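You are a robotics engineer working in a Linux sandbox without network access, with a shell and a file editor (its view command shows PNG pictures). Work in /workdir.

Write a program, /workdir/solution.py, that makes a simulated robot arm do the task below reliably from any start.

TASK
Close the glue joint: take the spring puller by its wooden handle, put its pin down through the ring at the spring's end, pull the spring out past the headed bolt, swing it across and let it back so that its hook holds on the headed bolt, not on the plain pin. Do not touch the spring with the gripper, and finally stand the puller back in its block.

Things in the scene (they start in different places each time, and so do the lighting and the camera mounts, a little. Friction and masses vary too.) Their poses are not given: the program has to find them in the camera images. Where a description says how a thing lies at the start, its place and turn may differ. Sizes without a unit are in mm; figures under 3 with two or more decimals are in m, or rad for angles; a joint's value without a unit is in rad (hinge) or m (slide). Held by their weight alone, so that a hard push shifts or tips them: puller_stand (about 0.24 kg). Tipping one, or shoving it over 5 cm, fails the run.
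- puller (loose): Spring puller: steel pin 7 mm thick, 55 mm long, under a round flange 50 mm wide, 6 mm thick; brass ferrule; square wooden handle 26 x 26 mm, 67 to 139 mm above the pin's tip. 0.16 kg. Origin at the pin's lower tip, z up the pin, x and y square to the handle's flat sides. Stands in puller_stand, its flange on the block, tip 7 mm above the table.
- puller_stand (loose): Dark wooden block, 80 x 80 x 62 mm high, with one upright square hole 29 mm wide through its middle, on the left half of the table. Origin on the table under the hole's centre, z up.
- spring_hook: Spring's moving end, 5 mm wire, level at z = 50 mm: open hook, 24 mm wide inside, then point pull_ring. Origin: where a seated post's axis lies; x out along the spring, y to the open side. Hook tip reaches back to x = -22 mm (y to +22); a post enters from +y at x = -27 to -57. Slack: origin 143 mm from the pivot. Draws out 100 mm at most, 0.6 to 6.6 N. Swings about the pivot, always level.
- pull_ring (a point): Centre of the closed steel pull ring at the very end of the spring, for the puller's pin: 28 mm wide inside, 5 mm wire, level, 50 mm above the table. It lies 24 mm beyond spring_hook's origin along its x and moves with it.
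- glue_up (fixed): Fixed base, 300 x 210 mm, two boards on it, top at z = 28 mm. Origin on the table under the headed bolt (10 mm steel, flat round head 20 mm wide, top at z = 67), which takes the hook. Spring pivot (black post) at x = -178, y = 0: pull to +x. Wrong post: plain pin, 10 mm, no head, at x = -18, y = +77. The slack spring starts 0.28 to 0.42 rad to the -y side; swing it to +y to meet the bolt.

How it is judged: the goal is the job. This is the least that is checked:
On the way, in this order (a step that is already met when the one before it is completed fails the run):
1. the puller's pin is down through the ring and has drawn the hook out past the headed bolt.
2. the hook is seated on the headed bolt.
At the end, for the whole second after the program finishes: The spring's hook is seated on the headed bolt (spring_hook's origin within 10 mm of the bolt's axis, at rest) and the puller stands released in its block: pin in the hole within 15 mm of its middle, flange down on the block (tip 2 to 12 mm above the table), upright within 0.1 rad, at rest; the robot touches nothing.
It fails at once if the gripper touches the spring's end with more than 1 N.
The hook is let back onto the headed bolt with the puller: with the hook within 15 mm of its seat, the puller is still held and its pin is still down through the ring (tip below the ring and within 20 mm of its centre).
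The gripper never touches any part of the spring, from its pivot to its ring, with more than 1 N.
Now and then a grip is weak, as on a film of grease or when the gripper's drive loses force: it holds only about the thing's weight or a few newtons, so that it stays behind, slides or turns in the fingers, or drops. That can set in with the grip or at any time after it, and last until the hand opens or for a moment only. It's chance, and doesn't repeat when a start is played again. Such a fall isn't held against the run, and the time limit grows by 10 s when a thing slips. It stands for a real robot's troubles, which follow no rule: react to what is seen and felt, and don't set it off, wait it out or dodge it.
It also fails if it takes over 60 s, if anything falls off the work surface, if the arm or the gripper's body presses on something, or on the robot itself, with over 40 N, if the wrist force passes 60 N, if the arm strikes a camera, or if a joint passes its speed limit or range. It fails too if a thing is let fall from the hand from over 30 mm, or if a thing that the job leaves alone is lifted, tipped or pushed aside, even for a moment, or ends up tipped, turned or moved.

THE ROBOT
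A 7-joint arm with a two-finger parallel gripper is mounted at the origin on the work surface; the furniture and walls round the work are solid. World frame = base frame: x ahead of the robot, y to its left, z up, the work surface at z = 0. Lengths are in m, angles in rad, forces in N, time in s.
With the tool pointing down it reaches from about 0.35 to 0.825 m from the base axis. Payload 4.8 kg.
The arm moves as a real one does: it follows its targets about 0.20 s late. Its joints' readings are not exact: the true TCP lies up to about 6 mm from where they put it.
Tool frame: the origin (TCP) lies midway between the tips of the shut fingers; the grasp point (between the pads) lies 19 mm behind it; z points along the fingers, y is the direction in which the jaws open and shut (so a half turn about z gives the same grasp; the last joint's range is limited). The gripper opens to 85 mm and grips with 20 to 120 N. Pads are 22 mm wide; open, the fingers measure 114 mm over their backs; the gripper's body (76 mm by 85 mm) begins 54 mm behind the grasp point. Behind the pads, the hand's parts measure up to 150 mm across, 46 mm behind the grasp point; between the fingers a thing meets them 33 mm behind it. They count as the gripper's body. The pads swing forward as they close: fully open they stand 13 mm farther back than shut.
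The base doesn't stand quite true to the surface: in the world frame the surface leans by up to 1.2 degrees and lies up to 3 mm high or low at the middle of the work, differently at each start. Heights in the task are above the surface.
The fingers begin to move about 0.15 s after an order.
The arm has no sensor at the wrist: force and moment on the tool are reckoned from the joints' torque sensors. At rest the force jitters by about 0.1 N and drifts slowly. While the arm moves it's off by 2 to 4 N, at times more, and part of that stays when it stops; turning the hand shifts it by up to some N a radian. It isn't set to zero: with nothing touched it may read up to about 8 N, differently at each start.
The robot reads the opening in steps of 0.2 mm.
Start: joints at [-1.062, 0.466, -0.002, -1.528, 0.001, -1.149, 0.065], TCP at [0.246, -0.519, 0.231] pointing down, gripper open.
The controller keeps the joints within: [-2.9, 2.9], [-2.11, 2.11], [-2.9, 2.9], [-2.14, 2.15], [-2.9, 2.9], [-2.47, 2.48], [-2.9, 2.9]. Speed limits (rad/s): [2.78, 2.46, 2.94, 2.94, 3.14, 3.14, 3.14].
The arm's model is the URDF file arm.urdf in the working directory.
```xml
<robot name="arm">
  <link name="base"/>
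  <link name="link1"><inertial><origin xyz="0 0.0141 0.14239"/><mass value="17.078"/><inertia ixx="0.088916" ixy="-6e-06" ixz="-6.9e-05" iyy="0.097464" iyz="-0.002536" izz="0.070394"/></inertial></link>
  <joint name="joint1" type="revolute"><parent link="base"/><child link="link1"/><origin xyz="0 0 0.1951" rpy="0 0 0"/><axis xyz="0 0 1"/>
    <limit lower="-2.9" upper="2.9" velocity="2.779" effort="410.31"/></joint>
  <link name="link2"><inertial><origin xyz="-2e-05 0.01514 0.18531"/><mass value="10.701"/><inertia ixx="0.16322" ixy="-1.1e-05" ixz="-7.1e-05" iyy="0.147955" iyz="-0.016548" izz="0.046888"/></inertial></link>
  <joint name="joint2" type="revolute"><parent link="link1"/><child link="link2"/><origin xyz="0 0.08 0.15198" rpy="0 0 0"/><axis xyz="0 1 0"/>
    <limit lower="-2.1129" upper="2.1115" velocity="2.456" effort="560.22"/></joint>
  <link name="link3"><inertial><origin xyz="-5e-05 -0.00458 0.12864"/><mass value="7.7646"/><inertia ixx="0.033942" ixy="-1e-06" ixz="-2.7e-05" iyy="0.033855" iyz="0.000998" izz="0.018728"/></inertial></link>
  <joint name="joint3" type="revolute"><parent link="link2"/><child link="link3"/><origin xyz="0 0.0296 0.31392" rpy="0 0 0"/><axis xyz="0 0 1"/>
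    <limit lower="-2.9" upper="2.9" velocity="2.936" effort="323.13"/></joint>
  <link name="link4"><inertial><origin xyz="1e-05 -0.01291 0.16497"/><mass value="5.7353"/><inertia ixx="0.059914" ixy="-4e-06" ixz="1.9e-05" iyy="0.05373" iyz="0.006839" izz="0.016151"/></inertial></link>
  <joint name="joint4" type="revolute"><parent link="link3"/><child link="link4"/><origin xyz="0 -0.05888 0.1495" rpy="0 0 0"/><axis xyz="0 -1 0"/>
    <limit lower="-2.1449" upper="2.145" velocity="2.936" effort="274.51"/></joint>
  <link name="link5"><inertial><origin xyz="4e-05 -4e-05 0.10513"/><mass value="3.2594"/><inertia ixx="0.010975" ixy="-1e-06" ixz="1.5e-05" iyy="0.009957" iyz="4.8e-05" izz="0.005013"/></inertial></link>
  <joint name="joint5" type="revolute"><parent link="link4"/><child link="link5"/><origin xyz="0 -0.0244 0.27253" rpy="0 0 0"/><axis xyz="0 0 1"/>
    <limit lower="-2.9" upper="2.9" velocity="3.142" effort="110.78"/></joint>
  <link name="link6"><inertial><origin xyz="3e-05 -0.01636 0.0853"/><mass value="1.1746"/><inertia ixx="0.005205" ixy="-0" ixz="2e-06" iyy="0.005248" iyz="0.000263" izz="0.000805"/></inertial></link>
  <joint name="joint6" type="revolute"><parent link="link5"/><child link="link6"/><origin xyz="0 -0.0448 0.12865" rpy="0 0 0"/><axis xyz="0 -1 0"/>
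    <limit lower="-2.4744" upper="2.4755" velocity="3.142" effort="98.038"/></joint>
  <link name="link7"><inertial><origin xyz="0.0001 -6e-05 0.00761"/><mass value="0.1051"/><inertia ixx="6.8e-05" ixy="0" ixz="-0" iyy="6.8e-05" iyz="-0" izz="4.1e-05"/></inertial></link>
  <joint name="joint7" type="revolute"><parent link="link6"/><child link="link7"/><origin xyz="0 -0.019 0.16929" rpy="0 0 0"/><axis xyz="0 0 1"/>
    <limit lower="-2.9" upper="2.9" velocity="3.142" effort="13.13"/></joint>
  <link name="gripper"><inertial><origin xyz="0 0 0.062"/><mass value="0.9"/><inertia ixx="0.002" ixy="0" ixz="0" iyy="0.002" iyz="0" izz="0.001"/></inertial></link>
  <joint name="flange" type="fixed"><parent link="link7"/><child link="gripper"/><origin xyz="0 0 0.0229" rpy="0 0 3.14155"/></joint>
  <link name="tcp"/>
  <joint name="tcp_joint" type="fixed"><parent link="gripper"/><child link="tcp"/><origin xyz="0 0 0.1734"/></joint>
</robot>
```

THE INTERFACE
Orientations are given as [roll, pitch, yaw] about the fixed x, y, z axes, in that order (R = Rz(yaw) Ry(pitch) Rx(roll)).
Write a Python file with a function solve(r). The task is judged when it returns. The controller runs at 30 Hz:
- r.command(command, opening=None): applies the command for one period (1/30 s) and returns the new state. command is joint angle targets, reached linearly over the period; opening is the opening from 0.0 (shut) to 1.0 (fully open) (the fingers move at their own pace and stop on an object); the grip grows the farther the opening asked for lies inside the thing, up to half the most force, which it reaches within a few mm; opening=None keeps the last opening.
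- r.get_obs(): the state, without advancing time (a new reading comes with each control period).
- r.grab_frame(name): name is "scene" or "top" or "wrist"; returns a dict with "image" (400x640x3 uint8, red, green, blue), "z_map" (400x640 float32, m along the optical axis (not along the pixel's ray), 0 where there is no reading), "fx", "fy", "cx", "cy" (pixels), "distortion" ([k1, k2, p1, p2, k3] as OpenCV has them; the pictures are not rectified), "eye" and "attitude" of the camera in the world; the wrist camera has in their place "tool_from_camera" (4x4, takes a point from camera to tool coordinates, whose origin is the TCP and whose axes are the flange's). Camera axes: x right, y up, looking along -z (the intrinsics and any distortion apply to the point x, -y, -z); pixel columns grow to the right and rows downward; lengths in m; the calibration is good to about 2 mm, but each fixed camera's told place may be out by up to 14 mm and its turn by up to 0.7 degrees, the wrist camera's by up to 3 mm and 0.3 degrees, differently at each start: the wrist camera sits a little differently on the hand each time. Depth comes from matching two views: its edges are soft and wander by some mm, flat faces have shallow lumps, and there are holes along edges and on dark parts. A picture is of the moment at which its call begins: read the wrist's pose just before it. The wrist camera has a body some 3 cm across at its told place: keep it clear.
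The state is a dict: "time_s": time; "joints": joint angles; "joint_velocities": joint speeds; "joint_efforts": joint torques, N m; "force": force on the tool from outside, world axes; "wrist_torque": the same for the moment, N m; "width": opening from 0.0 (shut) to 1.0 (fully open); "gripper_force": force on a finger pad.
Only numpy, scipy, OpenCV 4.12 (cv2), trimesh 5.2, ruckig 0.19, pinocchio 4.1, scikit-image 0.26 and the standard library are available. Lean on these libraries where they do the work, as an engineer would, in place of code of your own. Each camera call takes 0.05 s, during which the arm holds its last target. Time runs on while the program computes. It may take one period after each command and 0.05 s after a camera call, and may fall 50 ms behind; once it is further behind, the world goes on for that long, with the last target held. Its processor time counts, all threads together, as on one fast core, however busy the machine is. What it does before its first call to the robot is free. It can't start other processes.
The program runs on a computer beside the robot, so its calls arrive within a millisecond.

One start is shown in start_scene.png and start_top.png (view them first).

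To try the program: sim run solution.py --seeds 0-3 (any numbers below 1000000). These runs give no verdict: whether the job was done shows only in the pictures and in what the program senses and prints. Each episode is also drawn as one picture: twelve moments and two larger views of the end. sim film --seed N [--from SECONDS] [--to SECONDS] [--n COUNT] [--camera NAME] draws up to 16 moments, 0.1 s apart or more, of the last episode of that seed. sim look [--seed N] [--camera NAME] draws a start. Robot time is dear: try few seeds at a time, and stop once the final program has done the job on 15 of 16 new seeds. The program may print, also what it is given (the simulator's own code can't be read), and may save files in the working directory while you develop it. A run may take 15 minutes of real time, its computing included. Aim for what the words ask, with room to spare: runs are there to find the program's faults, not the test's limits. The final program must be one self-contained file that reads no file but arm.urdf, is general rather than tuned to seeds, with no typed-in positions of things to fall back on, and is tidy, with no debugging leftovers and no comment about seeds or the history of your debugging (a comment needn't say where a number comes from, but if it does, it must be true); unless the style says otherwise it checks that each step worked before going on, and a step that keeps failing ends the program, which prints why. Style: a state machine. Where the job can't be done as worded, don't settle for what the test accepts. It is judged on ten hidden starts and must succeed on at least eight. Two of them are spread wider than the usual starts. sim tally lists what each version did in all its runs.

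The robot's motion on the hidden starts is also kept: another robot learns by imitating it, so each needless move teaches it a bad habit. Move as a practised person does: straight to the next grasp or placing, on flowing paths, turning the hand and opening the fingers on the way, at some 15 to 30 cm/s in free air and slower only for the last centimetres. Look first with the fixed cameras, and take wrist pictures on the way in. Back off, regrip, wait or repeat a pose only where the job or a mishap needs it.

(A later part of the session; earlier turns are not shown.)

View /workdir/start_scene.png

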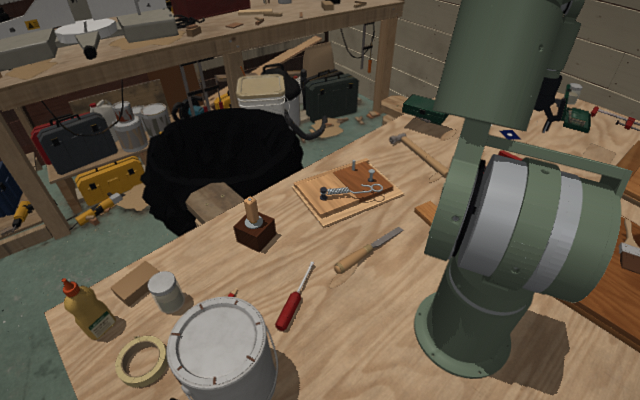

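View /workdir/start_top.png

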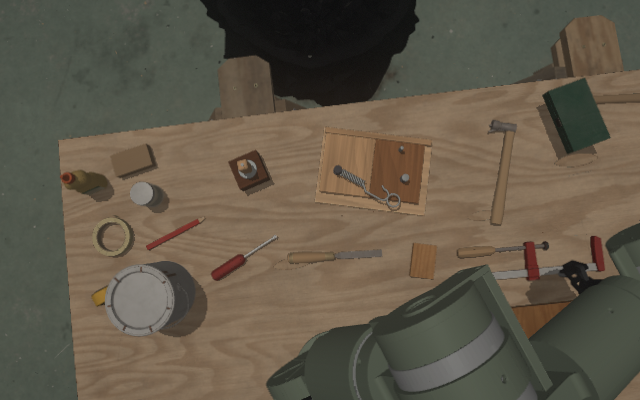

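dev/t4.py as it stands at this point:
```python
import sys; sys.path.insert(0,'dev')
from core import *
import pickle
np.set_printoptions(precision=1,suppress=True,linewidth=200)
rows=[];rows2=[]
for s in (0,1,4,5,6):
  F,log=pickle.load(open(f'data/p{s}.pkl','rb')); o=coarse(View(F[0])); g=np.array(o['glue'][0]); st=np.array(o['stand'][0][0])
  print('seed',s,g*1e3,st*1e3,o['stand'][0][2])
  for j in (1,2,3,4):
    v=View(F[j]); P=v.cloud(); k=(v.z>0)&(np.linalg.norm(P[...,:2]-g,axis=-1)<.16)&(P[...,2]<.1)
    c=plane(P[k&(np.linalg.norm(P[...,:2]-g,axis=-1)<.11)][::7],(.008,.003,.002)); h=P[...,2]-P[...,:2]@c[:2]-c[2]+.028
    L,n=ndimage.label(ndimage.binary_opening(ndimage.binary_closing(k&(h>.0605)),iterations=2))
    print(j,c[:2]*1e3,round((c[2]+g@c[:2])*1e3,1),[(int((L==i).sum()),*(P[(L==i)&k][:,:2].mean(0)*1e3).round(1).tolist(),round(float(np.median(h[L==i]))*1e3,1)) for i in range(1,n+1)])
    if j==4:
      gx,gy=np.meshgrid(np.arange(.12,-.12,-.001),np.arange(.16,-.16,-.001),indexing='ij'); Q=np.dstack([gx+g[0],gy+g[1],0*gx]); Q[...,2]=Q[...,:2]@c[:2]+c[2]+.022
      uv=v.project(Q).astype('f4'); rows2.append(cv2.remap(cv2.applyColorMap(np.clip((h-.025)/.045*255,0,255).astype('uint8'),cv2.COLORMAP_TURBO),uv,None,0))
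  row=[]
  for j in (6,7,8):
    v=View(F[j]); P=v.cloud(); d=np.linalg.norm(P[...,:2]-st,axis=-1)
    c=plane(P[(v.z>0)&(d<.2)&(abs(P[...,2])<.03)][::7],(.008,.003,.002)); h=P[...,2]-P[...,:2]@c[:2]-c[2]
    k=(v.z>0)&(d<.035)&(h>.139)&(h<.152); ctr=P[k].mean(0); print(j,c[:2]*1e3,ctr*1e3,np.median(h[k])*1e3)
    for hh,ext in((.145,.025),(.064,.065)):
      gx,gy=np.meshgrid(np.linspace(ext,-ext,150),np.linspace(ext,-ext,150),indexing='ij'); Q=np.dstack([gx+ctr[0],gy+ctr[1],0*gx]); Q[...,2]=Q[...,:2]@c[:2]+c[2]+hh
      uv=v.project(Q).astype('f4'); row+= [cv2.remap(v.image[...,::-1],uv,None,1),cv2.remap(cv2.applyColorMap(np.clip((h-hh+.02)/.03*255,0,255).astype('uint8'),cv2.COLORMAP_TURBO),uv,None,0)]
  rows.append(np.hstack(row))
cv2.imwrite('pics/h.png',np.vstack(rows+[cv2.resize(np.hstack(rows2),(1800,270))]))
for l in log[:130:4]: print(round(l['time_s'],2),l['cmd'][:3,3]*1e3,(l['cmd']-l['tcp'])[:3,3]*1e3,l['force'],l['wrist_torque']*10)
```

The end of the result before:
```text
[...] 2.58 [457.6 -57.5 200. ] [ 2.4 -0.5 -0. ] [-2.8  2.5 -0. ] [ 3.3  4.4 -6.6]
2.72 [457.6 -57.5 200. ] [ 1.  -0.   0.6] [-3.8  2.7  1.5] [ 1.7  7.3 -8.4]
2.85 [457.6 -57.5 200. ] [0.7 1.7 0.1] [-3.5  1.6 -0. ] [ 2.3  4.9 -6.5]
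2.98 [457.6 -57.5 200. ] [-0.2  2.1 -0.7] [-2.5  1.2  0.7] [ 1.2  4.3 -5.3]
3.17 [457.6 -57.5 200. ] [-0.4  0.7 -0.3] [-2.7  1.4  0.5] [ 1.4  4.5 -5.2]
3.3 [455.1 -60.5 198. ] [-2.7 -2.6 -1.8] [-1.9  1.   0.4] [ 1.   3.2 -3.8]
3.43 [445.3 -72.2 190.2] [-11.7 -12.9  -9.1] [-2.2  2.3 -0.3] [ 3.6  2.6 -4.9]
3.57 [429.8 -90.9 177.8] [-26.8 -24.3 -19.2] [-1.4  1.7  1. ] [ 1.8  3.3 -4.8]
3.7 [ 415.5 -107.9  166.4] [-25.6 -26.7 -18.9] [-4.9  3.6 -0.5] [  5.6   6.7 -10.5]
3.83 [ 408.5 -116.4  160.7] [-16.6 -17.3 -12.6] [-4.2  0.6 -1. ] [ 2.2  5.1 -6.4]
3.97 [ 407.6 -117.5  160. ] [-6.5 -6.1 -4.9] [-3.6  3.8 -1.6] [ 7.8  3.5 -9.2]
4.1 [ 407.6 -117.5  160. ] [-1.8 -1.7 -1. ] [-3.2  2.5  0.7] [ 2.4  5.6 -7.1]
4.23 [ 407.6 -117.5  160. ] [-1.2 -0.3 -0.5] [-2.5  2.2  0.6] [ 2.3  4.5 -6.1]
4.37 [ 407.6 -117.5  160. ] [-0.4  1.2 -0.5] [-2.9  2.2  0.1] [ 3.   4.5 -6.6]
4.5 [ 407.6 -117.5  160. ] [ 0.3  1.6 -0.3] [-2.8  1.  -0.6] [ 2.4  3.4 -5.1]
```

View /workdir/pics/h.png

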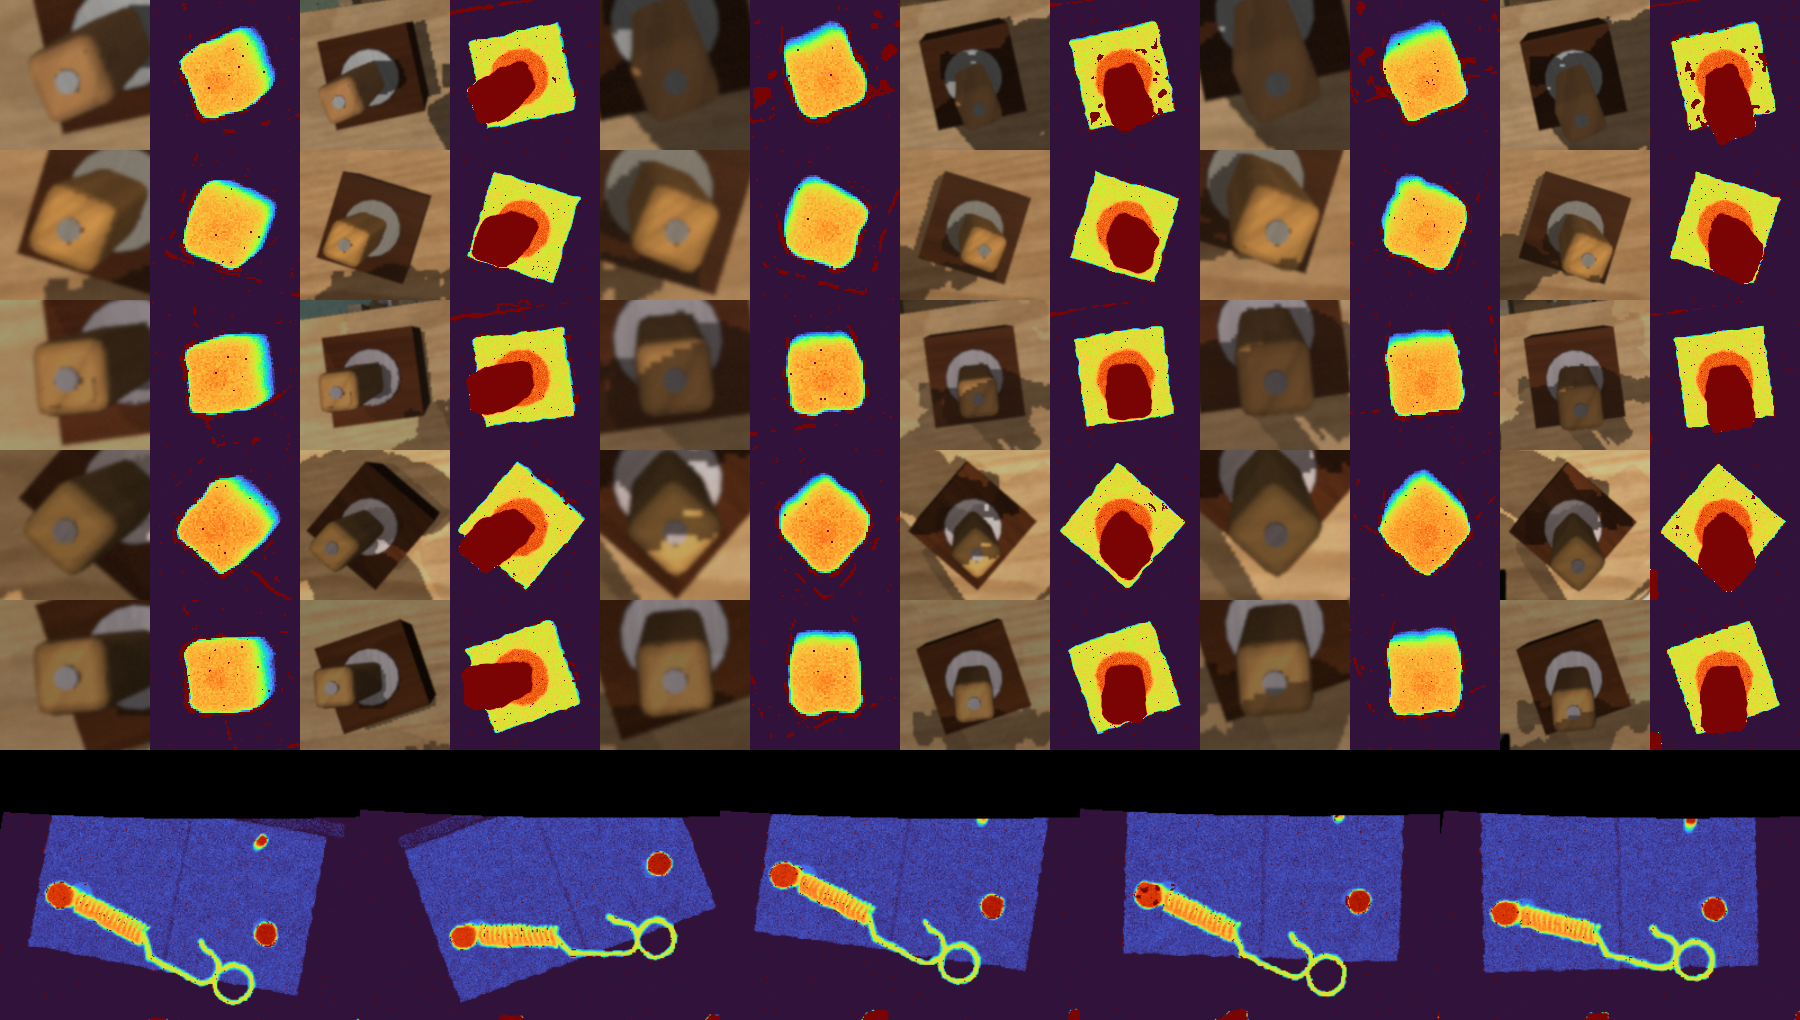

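```bash
cd /workdir; cat > dev/a_base.py <<'E'
"""Close the glue joint: hook the spring on the headed bolt with the puller, then put the puller back.

The top camera finds things roughly and the wrist camera refines them on the way in.
Job is the state machine. Poses are 4x4 matrices; lengths are in m, angles in rad.
"""
import cv2
import numpy as np
import pinocchio as pin
from ruckig import InputParameter, Ruckig, Trajectory
from scipy import ndimage
from scipy.optimize import least_squares
from scipy.spatial.transform import Rotation

cv2.setNumThreads(1)

# Robot
PERIOD = 1 / 30
LAG = 0.2
JAW_SPAN = 0.085
GRASP_POINT = np.array([0, 0, -0.019])      # in the tool frame

# Puller (heights above the pin's tip) and its block
PIN_RADIUS, PIN_LENGTH = 0.0035, 0.055
FLANGE_RADIUS, FLANGE_TOP = 0.025, 0.061
HANDLE_WIDTH, HANDLE_BOTTOM, HANDLE_TOP = 0.026, 0.067, 0.139
GRIP_HEIGHT = 0.113
BLOCK_WIDTH, BLOCK_HEIGHT = 0.080, 0.062
TIP_IN_BLOCK = BLOCK_HEIGHT - PIN_LENGTH

# Glue-up (origin under the headed bolt) and spring ("reach": from the pivot to the hook's origin)
BOARD_TOP, WIRE_HEIGHT, BOLT_TOP = 0.028, 0.050, 0.067
PIVOT, PLAIN_PIN = np.array([-0.178, 0.0]), np.array([-0.018, 0.077])
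SLACK_REACH, SEATED_REACH = 0.143, 0.178
DRAWN_REACH = SEATED_REACH + 0.042          # puts the bolt in the middle of the hook's mouth
RING_OFFSET, RING_INSIDE = 0.024, 0.014
PIN_LEAD = RING_OFFSET + RING_INSIDE - PIN_RADIUS   # from the hook's origin to the pulling pin

# Motion
FAST, BRISK, CAREFUL, GENTLE = 0.28, 0.18, 0.10, 0.04
TIP_THREADED, TIP_CARRIED = 0.036, 0.095    # heights of the pin's tip above the table


# ---------------------------------------------------------------- geometry

def pose(position=(0, 0, 0), rotation=np.eye(3)):
    T = np.eye(4)
    T[:3, :3], T[:3, 3] = rotation, position
    return T


def turn(axis, angle):
    return pose(rotation=pin.exp3(angle * np.eye(3)['xyz'.index(axis)]))


def apply(T, points):
    return np.asarray(points) @ T[:3, :3].T + T[:3, 3]


def unit(v):
    return v / np.linalg.norm(v)


def axes(z, x):
    """The rotation with this z axis and its x axis as near as can be to x."""
    z = unit(np.asarray(z, float))
    y = unit(np.cross(z, x))
    return np.column_stack([np.cross(y, z), y, z])


def heading(v):
    return np.arctan2(v[1], v[0])


def wrap(angle, period=2 * np.pi):
    return (angle + period / 2) % period - period / 2


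def angle_between(a, b):
    return np.arccos(np.clip(unit(a) @ unit(b), -1, 1))


def planar(xy, yaw=0.0, z=0.0):
    return pose([xy[0], xy[1], z]) @ turn('z', yaw)


def fit_plane(points, tolerances):
    """A frame in the dominant, roughly level plane of the points, straight above their origin."""
    A = np.column_stack([points[:, :2], np.ones(len(points))])
    c = np.array([0, 0, np.median(points[:, 2])])
    for tolerance in tolerances:
        near = abs(points[:, 2] - A @ c) < tolerance
        c = np.linalg.lstsq(A[near], points[near, 2], rcond=None)[0]
    return pose([0, 0, c[2]], axes([-c[0], -c[1], 1], [1, 0, 0]))


def rectangle(points):
    """Centre, long side, short side and long side's heading of the least rectangle round the points."""
    centre, (a, b), degrees = cv2.minAreaRect(points[:, :2].astype(np.float32))
    return np.array(centre), max(a, b), min(a, b), np.radians(degrees + (0 if a >= b else 90))


def blobs(mask, least, trim=1):
    """The connected parts of a mask, with pinholes filled and ragged edges trimmed, largest first."""
    kernel = np.ones((3, 3), np.uint8)
    clean = cv2.morphologyEx(mask.astype(np.uint8), cv2.MORPH_CLOSE, kernel)
    clean = cv2.morphologyEx(clean, cv2.MORPH_OPEN, kernel, iterations=trim)
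    _, labels, stats, _ = cv2.connectedComponentsWithStats(clean)
    areas = stats[:, cv2.CC_STAT_AREA]
    return [(labels == i) & mask for i in np.argsort(-areas) if i and areas[i] >= least]


inv = np.linalg.inv
norm = np.linalg.norm


# ---------------------------------------------------------------- seeing

class View:
    """One picture with its depth and the pose of its camera (OpenCV's axes)."""
    rays = {}

    def __init__(self, name, frame, tcp):
        self.image, self.tcp = frame['image'], tcp
        self.depth = np.where(frame['z_map'] > 0, frame['z_map'], np.nan).astype(np.float32)
        self.K = np.array([[frame['fx'], 0, frame['cx']], [0, frame['fy'], frame['cy']], [0, 0, 1]])
        self.distortion = np.asarray(frame['distortion'], float)
        if name == 'wrist':
            camera = tcp @ frame['tool_from_camera']
        else:
            camera = pose(frame['eye'], Rotation.from_euler('xyz', frame['attitude']).as_matrix())
        self.camera = camera @ np.diag([1.0, -1, -1, 1])
        if name not in View.rays:
            pixels = np.dstack(np.indices(self.depth.shape, np.float32)[::-1])
            xy = cv2.undistortPoints(pixels.reshape(-1, 1, 2), self.K, self.distortion)
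            View.rays[name] = np.dstack([xy.reshape(pixels.shape), np.ones_like(self.depth)])
        self.points = View.rays[name] * self.depth[..., None]

    def cloud(self, frame):
        """Every pixel's point in the given frame, NaN where there is no depth."""
        return cv2.transform(self.points, (inv(frame) @ self.camera)[:3])

    def flatten(self, values, corner, size, cell):
        """Per-pixel values resampled on a grid in the xy plane of the frame `corner`."""
        T = inv(self.camera) @ corner
        cell_to_ray = T[:3, [0, 1, 3]] * [cell, cell, 1]
        u, v = cv2.initUndistortRectifyMap(self.K, self.distortion, inv(cell_to_ray), np.eye(3),
                                           size, cv2.CV_32FC1)
        return cv2.remap(np.ascontiguousarray(values, np.float32), u, v, cv2.INTER_LINEAR)


def radius(cloud):
    return np.hypot(cloud[..., 0], cloud[..., 1])


def find_table(view):
    points = view.cloud(np.eye(4))[::3, ::3]
    bench = (points[..., 0] > 0.2) & (radius(points) < 0.9) & (abs(points[..., 2]) < 0.05)
    return fit_plane(points[bench], (0.015, 0.008, 0.005, 0.004, 0.004))


def find_block(view, table):
    """From the top camera: the dark square block with the handle standing out of it."""
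    cloud = view.cloud(table)
    height = cloud[..., 2]
    found = []
    for blob in blobs((height > 0.045) & (height < 0.25) & (radius(cloud) < 0.95), 300):
        face = blob & (abs(height - BLOCK_HEIGHT) < 0.009)
        if face.sum() < 200 or not 0.11 < height[blob].max() < 0.17:
            continue
        centre, long, short, yaw = rectangle(cloud[face])
        misfit = abs(long - BLOCK_WIDTH) + abs(short - BLOCK_WIDTH)
        if misfit < 0.035:
            brightness = np.median(view.image[face]) / 255
            found.append((misfit + 0.1 * brightness, table @ planar(centre, yaw)))
    return min(found, key=lambda f: f[0])[1] if found else None


def find_glue_up(view, table):
    """From the top camera: the slab of boards, and on it the pattern of posts and coil."""
    cloud = view.cloud(table)
    height = cloud[..., 2]
    rise = np.nan_to_num(np.clip(height - BOARD_TOP, 0, 0.04))
    cell, cells = 0.002, 200
    best, best_score = None, 0.04
    for blob in blobs((height > 0.02) & (height < 0.075) & (radius(cloud) < 1.0), 3000, trim=10):
        centre, long, short, yaw = rectangle(cloud[blob])
        if not (0.23 < long < 0.38 and 0.15 < short < 0.29):
            continue
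        on_slab = cv2.dilate(rise * blob, np.ones((2, 2)))
        for way in (yaw, yaw + np.pi):
            corner = table @ planar(centre, way) @ planar([-cell * cells / 2] * 2)
            relief = view.flatten(on_slab, corner @ pose([0, 0, 0.06]), (cells, cells), cell)
            relief = cv2.GaussianBlur(relief, (0, 0), 1.5)
            marks = (np.zeros(2), PIVOT, PLAIN_PIN, on_spring(-0.35, 0.05))
            score = sum(ndimage.shift(relief, -mark[::-1] / cell, order=0) for mark in marks)
            _, peak, _, place = cv2.minMaxLoc(score)
            if peak > best_score:
                best, best_score = corner @ planar(np.array(place) * cell), peak
    return best


def refine_block(view, block):
    """From the wrist camera: the block's pose by the table round it and its top face, or None."""
    points = view.cloud(block)[::4, ::4]
    around = (radius(points) < 0.2) & (abs(points[..., 2]) < 0.03)
    if around.sum() < 300:
        return None
    level = block @ fit_plane(points[around], (0.008, 0.004, 0.002))
    cloud = view.cloud(level)
    faces = blobs((abs(cloud[..., 2] - BLOCK_HEIGHT - 0.002) < 0.007) & (radius(cloud) < 0.10), 300)
    if not faces:
        return None
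    centre, long, short, yaw = rectangle(cloud[faces[0]])
    if max(abs(long - BLOCK_WIDTH), abs(short - BLOCK_WIDTH)) > 0.008:
        return None
    return level @ planar(centre, yaw)


def find_standing_puller(view, block):
    """The pose of the puller in its block, from the square top of its handle, or None."""
    cloud = view.cloud(block)
    tops = blobs((abs(cloud[..., 2] - TIP_IN_BLOCK - HANDLE_TOP + 0.002) < 0.008)
                 & (radius(cloud) < 0.036), 200)
    if not tops:
        return None
    points = cloud[tops[0]][:, :2]
    yaws = np.radians(np.arange(0, 180, 1.5))
    low, high = np.percentile(points @ [np.cos(yaws), np.sin(yaws)], [0.5, 99.5], axis=0)
    sides, middles = (high - low).reshape(2, -1), (high + low).reshape(2, -1) / 2
    best = ndimage.gaussian_filter1d(sides.sum(0), 4, mode='wrap').argmin()
    if abs(sides[:, best] - HANDLE_WIDTH).max() > 0.007:
        return None
    return block @ turn('z', yaws[best]) @ planar(middles[:, best], z=TIP_IN_BLOCK)


def refine_glue_up(view, glue, doubt):
    """From the wrist camera: the glue-up's pose by its boards, bolt head and pivot post, or None."""
    points = view.cloud(glue)[::4, ::4]
    boards = ((abs(points[..., 0] + 0.08) < 0.12) & (abs(points[..., 1] - 0.015) < 0.07)
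              & (abs(points[..., 2] - BOARD_TOP) < 0.02))
    if boards.sum() < 300:
        return None
    level = glue @ fit_plane(points[boards], (0.006, 0.003, 0.0015)) @ pose([0, 0, -BOARD_TOP])
    cloud = view.cloud(level)
    heads = []
    for blob in blobs((abs(cloud[..., 2] - 0.066) < 0.005) & (radius(cloud) < 0.24), 150, trim=2):
        centre, size = cv2.minEnclosingCircle(np.ascontiguousarray(cloud[blob][:, :2]))
        if size < 0.0135 and rectangle(cloud[blob])[2] > 0.015:
            heads.append(np.array(centre))
    bolt = min(heads, key=norm, default=None)
    if bolt is None or norm(bolt) > doubt:
        return None
    pivots = [h for h in heads
              if abs(norm(h - bolt) - SEATED_REACH) < 0.006 and norm(h - bolt - PIVOT) < 0.03]
    return level @ planar(bolt, heading(bolt - pivots[0]) if pivots else 0.0)


def on_spring(angle, distance):
    """The point of the glue-up this far from the pivot, along a spring swung by this angle."""
    return PIVOT + distance * np.array([np.cos(angle), np.sin(angle)])


def hook_outline(offset):
    """Points along the wire of the ring and the hook, or `offset` beside it, as x + iy."""
    ring = RING_OFFSET + (0.0165 + offset) * np.exp(1j * np.linspace(-2.3, 2.3, 18))
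    bend = -0.007 + (0.0145 + offset) * np.exp(1j * np.array([-1.5, -1.2, -0.9, 0.9, 1.2, 1.5]))
    parts = [ring, bend]
    for a, b, count in ((-0.012 + 0.015j, -0.022 + 0.021j, 4), (-0.010 - 0.0145j, -0.055 - 0.0145j, 8),
                        (-0.060 - 0.012j, -0.066 - 0.005j, 3)):
        parts.append(np.linspace(a, b, count) + offset * 1j * (b - a) / abs(b - a))
    return np.concatenate(parts)


def find_hook(view, glue):
    """From the wrist camera: the spring's angle and reach, or None. Hidden parts count for nothing."""
    height = view.cloud(glue)[..., 2]
    evidence = 1.0 * ((height > 0.039) & (height < 0.058)) - 1.0 * (height < 0.036)
    cell, corner = 0.001, -0.19 - 0.25j
    chart = view.flatten(evidence, glue @ pose([corner.real, corner.imag, WIRE_HEIGHT]), (320, 500), cell)
    pattern = np.stack([hook_outline(offset) for offset in (0, -0.007, 0.007)])

    def search(angles, reaches, blur):
        places = (np.exp(1j * angles)[:, None, None] * (reaches[:, None] + pattern.ravel())
                  + complex(*PIVOT) - corner).reshape(-1, pattern.size) / cell
        seen = cv2.remap(cv2.GaussianBlur(chart, (0, 0), blur), places.real.astype(np.float32),
                         places.imag.astype(np.float32), cv2.INTER_LINEAR)
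        scores = seen.reshape(len(angles), len(reaches), 3, -1).mean(-1) @ [0.5, -0.25, -0.25]
        i, j = np.unravel_index(scores.argmax(), scores.shape)
        return angles[i], reaches[j], scores[i, j]

    angle, reach, _ = search(np.arange(-1.1, 1.1, 0.015), np.arange(0.137, 0.25, 0.003), 1.8)
    fine = np.linspace(-1, 1, 13)
    angle, reach, score = search(angle + 0.018 * fine, reach + 0.003 * fine, 1.0)
    DBG('hook', angle, reach, score)
    return (angle, reach) if score > 0.18 else None


# ---------------------------------------------------------------- moving

class Stroke:
    """One jerk-limited straight move. Strokes that overlap in time add up to a rounded path."""

    def __init__(self, start, end, speed):
        self.shift = end[:3, 3] - start[:3, 3]
        self.spin = pin.log3(end[:3, :3] @ start[:3, :3].T)
        length, angle = max(norm(self.shift), 1e-4), max(norm(self.spin), 1e-4)
        limits = InputParameter(1)
        limits.current_position, limits.target_position = [0.0], [1.0]
        limits.max_velocity = [min(speed / length, 1.1 / angle)]
        limits.max_acceleration = [min(0.8 / length, 3.0 / angle)]
        limits.max_jerk = [7 * limits.max_acceleration[0]]
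        self.profile, self.age = Trajectory(1), 0.0
        Ruckig(1).calculate(limits, self.profile)

    @property
    def done(self):
        return self.age >= self.profile.duration

    def added_to(self, T):
        share = self.profile.at_time(min(self.age, self.profile.duration))[0][0]
        return pose(T[:3, 3] + share * self.shift, pin.exp3(share * self.spin) @ T[:3, :3])


class Arm:
    """Cartesian motion of the TCP, the gripper and the cameras."""

    def __init__(self, robot):
        self.model = pin.buildModelFromUrdf('arm.urdf')
        self.data = self.model.createData()
        self.frame = self.model.getFrameId('tcp')
        self.robot = robot
        self.state = robot.get_obs()
        self.joints = np.array(self.state['joints'], float)
        self.origin = self.target = self.goal = self.forward(self.joints)
        self.strokes, self.opening = [], 1.0
        self.arrears = 0.0

    def forward(self, joints):
        pin.framesForwardKinematics(self.model, self.data, np.asarray(joints, float))
        return self.data.oMf[self.frame].homogeneous.copy()

    def inverse(self, T, joints, steps=3):
        """Damped least squares from these joints; the spare freedom keeps the elbow upright."""
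        for _ in range(steps):
            now = self.forward(joints)
            error = np.r_[T[:3, 3] - now[:3, 3], pin.log3(T[:3, :3] @ now[:3, :3].T)]
            J = pin.computeFrameJacobian(self.model, self.data, joints, self.frame, pin.LOCAL_WORLD_ALIGNED)
            solver = J.T @ inv(J @ J.T + 1e-4 * np.eye(6))
            wish = -0.005 * joints * np.eye(7)[2]
            joints = np.clip(joints + wish + solver @ (error - J @ wish),
                             self.model.lowerPositionLimit + 0.04, self.model.upperPositionLimit - 0.04)
        return joints

    @property
    def tcp(self):
        return self.forward(self.state['joints'])

    @property
    def gap(self):
        return self.state['width'] * JAW_SPAN

    @property
    def force(self):
        return np.asarray(self.state['force'])

    @property
    def left(self):
        return norm(self.goal[:3, 3] - self.target[:3, 3])

    def head_for(self, goal, speed):
        """Start towards a new goal; whatever move is under way blends into it."""
        self.strokes.append(Stroke(self.goal, goal, speed))
        self.goal = goal

    def halt(self):
        """Drop the moves under way and ease back to where the hand is now."""
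        self.strokes, self.origin, self.goal = [], self.target, self.target
        self.head_for(self.tcp, FAST)

    def tick(self):
        catch_up = min(self.arrears, PERIOD / 2)
        self.arrears -= catch_up
        while self.strokes and self.strokes[0].done:
            self.origin = self.strokes.pop(0).added_to(self.origin)
        self.target = self.origin
        for stroke in self.strokes:
            stroke.age += PERIOD + catch_up
            self.target = stroke.added_to(self.target)
        step = self.inverse(self.target, self.joints) - self.joints
        self.joints = self.joints + step / max(1.0, (abs(step) / (0.7 * PERIOD * self.model.velocityLimit)).max())
        self.state = self.robot.command(self.joints, self.opening)

    def look(self, camera):
        """Take a picture. A move under way makes up for the pause round it, so the hand flows on."""
        if self.strokes:
            self.arrears = 0.05
            self.tick()
        self.state = self.robot.get_obs()
        return View(camera, self.robot.grab_frame(camera), self.tcp)

E
cat > dev/rec.py <<'E'


import pickle, time as _t
_R=[None]
def DBG(*a):
    print('%5.2f'%(_R[0].r.get_obs()['time_s'] if _R[0] else 0),*[np.round(x,4) if isinstance(x,(float,np.ndarray,np.floating)) else x for x in a])
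np.set_printoptions(suppress=True,linewidth=200)
class Rec:
    def __init__(s,r): s.r=r; s.log=[]; s.frames=[]
    def get_obs(s): return s.r.get_obs()
    def command(s,q,o=None):
        o=FAULT(s,o); st=s.r.command(q,o); s.log.append((np.array(q),o,st)); return st
    def grab_frame(s,n):
        o=s.r.get_obs(); f=s.r.grab_frame(n); s.frames.append((n,o,f)); return f
def FAULT(s,o): return o
_solve=solve
def solve(r):
    R=_R[0]=Rec(r)
    try: _solve(R)
    finally:
        for n in('top','scene','wrist'): R.grab_frame(n)
        tag='%.5f'%R.frames[0][2]['eye'][0]; print('TAG',tag)
        pickle.dump((R.log,R.frames),open('/workdir/data/r_%s.pkl'%tag,'wb'))
E
cat > dev/b_proto.py <<'E'
HOLD = inv(pose([0,0,GRIP_HEIGHT])@turn('x',np.pi)@pose(-GRASP_POINT))
def solve(r):
    a=Arm(r)
    def run(left=0):
        while a.strokes and (left==0 or a.left>left): a.tick()
    def wait(t):
        for _ in range(round(t*30)): a.tick()
    def go(P,v): a.head_for(P@inv(HOLD),v)
    v=a.look('top'); table=find_table(v); block=find_block(v,table); glue=find_glue_up(v,table); DBG(block[:3,3],glue[:3,3],heading(glue[:,0]))
    b0=block
    want=heading(block[:,3])*.5
    def facing(P,w): return P@turn('z',np.pi/2*np.round(wrap(w-heading(P[:,0]))/(np.pi/2)))
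    a.opening=.7
    go(block@turn('z',want-heading(block[:,0]))@pose([0,0,.095]),FAST); run(.13)
    v=a.look('wrist'); block=refine_block(v,block); P=facing(find_standing_puller(v,block),want); DBG(block[:3,3],P[:3,3],heading(P[:,0]))
    go(P@pose([0,0,.088]),BRISK); run(.02)
    v=a.look('wrist'); block=refine_block(v,block); P=facing(find_standing_puller(v,block),heading(P[:,0])); DBG(block[:3,3],P[:3,3],heading(P[:,0]))
    glue=pose(block[:3,3]-b0[:3,3])@glue
    go(P,BRISK); run(); a.opening=0; wait(.6); a.look('wrist'); P=a.goal@HOLD
    go(P@pose([0,0,.09]),BRISK); run(.02); a.look('wrist')
    def at(an,d,z): return glue@planar(on_spring(an,d),np.pi/2-.1,z)
    go(at(-.35,.167,TIP_CARRIED),FAST); run(.08)
    v=a.look('wrist'); glue=refine_glue_up(v,glue,.04); h=find_hook(v,glue);DBG(glue[:3,3],heading(glue[:,0]))
    go(at(h[0],h[1]+.024,.08),BRISK); run(.005)
    go(at(h[0],h[1]+.024,TIP_THREADED),CAREFUL); run(.002)
    v=a.look('wrist'); g=refine_glue_up(v,glue,.01); glue=glue if g is None else g; find_hook(v,glue);DBG(g is None,glue[:3,3],heading(glue[:,0]))
    go(at(-.25,DRAWN_REACH+PIN_LEAD,TIP_THREADED),CAREFUL); run(.008)
    v=a.look('wrist'); g=refine_glue_up(v,glue,.01); glue=glue if g is None else g; find_hook(v,glue);DBG(g is None,glue[:3,3],heading(glue[:,0]))
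    go(at(0,DRAWN_REACH+PIN_LEAD,TIP_THREADED),CAREFUL); run(.002)
    v=a.look('wrist'); g=refine_glue_up(v,glue,.01); glue=glue if g is None else g; find_hook(v,glue);DBG(g is None,glue[:3,3],heading(glue[:,0]))
    go(at(0,.204,TIP_THREADED),.07); run(); wait(.1)
    v=a.look('wrist'); g=refine_glue_up(v,glue,.01); glue=glue if g is None else g; find_hook(v,glue);DBG(g is None,glue[:3,3],heading(glue[:,0]))
    go(at(0,.204,TIP_CARRIED),BRISK); run(.015)
    P=block@turn('z',heading(a.goal[:,0])-heading(block[:,0]))
    go(P@pose([0,0,TIP_CARRIED]),FAST); wait(.3); v=a.look('wrist'); find_hook(v,glue); run(.08)
    v=a.look('wrist'); b=refine_block(v,block); DBG(b is not None and b[:3,3]); run(.008)
    go(P@pose([0,0,.02]),BRISK); run(.004); go(P@pose([0,0,.006]),GENTLE); run(); wait(.15); a.look('wrist'); a.opening=.7; wait(.45)
    go(P@pose([0,0,.09]),BRISK); run(); v=a.look('wrist'); DBG(inv(block)@find_standing_puller(v,block)[:,3])
E
cat > dev/go.sh <<'E'
#!/bin/bash
# usage: go.sh seeds file...
cd /workdir; S=$1; shift; cat "$@" > dev/run.py; sim run dev/run.py --seeds $S > dev/out.txt; cat dev/out.txt >> dev/all.txt
awk '/^seed [0-9]+:/{s=$2; sub(":","",s)} /TAG/{system("mv data/r_"$2".pkl data/r"s".pkl")}' dev/out.txt; grep -v TAG dev/out.txt
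E
chmod +x dev/go.sh
cat > dev/t5.py <<'E'
exec(open('dev/a_base.py').read())
import pickle,time
def DBG(*a): print('   ',*[np.round(x,4) if not isinstance(x,str) else x for x in a])
np.set_printoptions(precision=4,suppress=True,linewidth=200)
def sh(T): return None if T is None else (T[:3,3],round(float(heading(T[:,0])),3))
for s in range(8):
    v=View('top',pickle.load(open(f'data/s{s}.pkl','rb'))['top'],None); t=time.process_time(); tb=find_table(v); b=find_block(v,tb); g=find_glue_up(v,tb); print(s,sh(b),sh(g),time.process_time()-t)
    if s in(0,1,4,5,6):
        F,_=pickle.load(open(f'data/p{s}.pkl','rb'))
        for j in(1,2,4):
            t=time.process_time(); v=View('wrist',F[j],F[j]['tcp']); G=refine_glue_up(v,g,.04); find_hook(v,G); print('   ',sh(G),time.process_time()-t)
        for j in(5,6,8):
            t=time.process_time(); v=View('wrist',F[j],F[j]['tcp']); B=refine_block(v,b); print('   ',sh(B),B is not None and sh(find_standing_puller(v,B)),time.process_time()-t)
E
OMP_NUM_THREADS=1 OPENBLAS_NUM_THREADS=1 python dev/t5.py
```

```text
0 (array([0.6121, 0.3556, 0.0091]), 0.17) (array([ 0.5167, -0.223 ,  0.0026]), -1.77) 0.027354250000000024
    hook -0.299 0.1435 0.8545
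    (array([ 0.521 , -0.2189,  0.0007]), -1.753) 0.08508675300000001
    hook -0.299 0.1435 0.8549
    (array([ 0.5206, -0.2187, -0.    ]), -1.756) 0.02526371000000005
    hook -0.305 0.1435 0.87
    (array([ 0.5205, -0.22  , -0.0005]), -1.754) 0.022932348999999963
    (array([0.6072, 0.3586, 0.0076]), 1.791) (array([0.6072, 0.3579, 0.0146]), 1.922) 0.01419026500000009
    (array([0.6069, 0.3586, 0.0065]), 1.797) (array([0.6075, 0.3585, 0.0135]), 2.007) 0.013928086000000062
    (array([0.6065, 0.3588, 0.0052]), 0.214) (array([0.6071, 0.3587, 0.0122]), 0.423) 0.015213495999999993
1 (array([ 0.5086,  0.3065, -0.003 ]), 1.262) (array([ 0.5148, -0.152 , -0.0067]), -1.251) 0.01890429800000004
    hook -0.374 0.1435 0.8457
    (array([ 0.5327, -0.1659,  0.0006]), -1.204) 0.02597538999999993
    hook -0.374 0.1435 0.8576
    (array([ 0.5324, -0.1655,  0.0002]), -1.218) 0.02184169800000002
    hook -0.374 0.143 0.8625
    (array([ 0.5314, -0.1656, -0.0002]), -1.218) 0.02352860900000009
    (array([0.52  , 0.2951, 0.0005]), 1.268) (array([0.52  , 0.2944, 0.0075]), 2.812) 0.014915486000000033
    (array([ 0.5193,  0.2963, -0.0002]), 2.841) (array([0.5196, 0.2955, 0.0068]), -1.977) 0.013336545000000033
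    (array([ 0.5186,  0.2957, -0.0014]), 2.836) (array([0.5196, 0.2959, 0.0055]), -1.955) 0.016323065999999997
2 (array([0.5472, 0.3206, 0.0142]), 1.129) (array([ 0.5107, -0.1246,  0.0062]), -1.728) 0.020408497999999886
3 (array([0.5008, 0.356 , 0.0023]), 1.566) (array([ 0.5605, -0.1765,  0.004 ]), -1.47) 0.01989139799999995
4 (array([ 0.6002,  0.3608, -0.0099]), 0.205) (array([ 0.5361, -0.1746, -0.0077]), -1.715) 0.019868468000000084
    hook -0.332 0.1445 0.8784
    (array([ 0.5597, -0.1745, -0.0001]), -1.716) 0.022532258000000027
    hook -0.332 0.144 0.8621
    (array([ 0.5588, -0.1739, -0.0006]), -1.725) 0.029770532000000127
    hook -0.335 0.143 0.8921
    (array([ 0.5583, -0.1754, -0.0009]), -1.722) 0.02441606800000007
    (array([ 0.6112,  0.3646, -0.0025]), 1.703) (array([0.6109, 0.3647, 0.0045]), -3.088) 0.01459899599999992
    (array([ 0.6107,  0.3648, -0.0032]), 1.691) (array([0.6114, 0.3646, 0.0038]), 1.691) 0.013388025000000026
    (array([ 0.6104,  0.3641, -0.0043]), -3.0) (array([0.6109, 0.3641, 0.0027]), -3.0) 0.015832096000000018
5 (array([ 0.5048,  0.277 , -0.002 ]), 0.818) (array([ 0.4847, -0.1977, -0.01  ]), -1.594) 0.020014267999999946
    hook -0.41 0.1445 0.8934
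    (array([ 0.4966, -0.1955, -0.0077]), -1.594) 0.026863509000000008
    hook -0.416 0.1435 0.884
    (array([ 0.4969, -0.1959, -0.008 ]), -1.6) 0.02212950799999991
    hook -0.413 0.1435 0.8593
    (array([ 0.4962, -0.1953, -0.008 ]), -1.594) 0.0223950690000001
    (array([0.5102, 0.2852, 0.0008]), 2.425) (array([0.5102, 0.2838, 0.0077]), 2.425) 0.014629745999999999
    (array([0.5096, 0.2853, 0.0001]), 2.437) (array([0.5097, 0.2845, 0.0071]), -2.302) 0.014077604999999993
    (array([ 0.5079,  0.2846, -0.0007]), 0.864) (array([0.5092, 0.2844, 0.0063]), 0.864) 0.01580264600000003
6 (array([0.5384, 0.2207, 0.0071]), 0.295) (array([ 0.45  , -0.1463,  0.0095]), -1.548) 0.019369047000000084
    hook -0.281 0.1445 0.8804
    (array([ 0.4574, -0.1388,  0.0041]), -1.546) 0.02574951999999997
    hook -0.281 0.1445 0.8959
    (array([ 0.4576, -0.1385,  0.0038]), -1.551) 0.022496967999999784
    hook -0.278 0.144 0.8932
    (array([ 0.4568, -0.1388,  0.0036]), -1.552) 0.02230998900000003
    (array([0.5437, 0.2347, 0.0049]), 1.904) None 0.016164195000000214
    (array([0.5437, 0.2344, 0.0041]), 1.908) (array([0.5439, 0.2346, 0.0111]), -3.014) 0.01481553499999988
    (array([0.5432, 0.2347, 0.0029]), 0.332) (array([0.5437, 0.2344, 0.0099]), 1.641) 0.01572878599999994
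7 (array([0.552 , 0.3506, 0.0119]), 0.556) (array([ 0.5468, -0.0717,  0.0046]), -1.662) 0.019515468000000036
```

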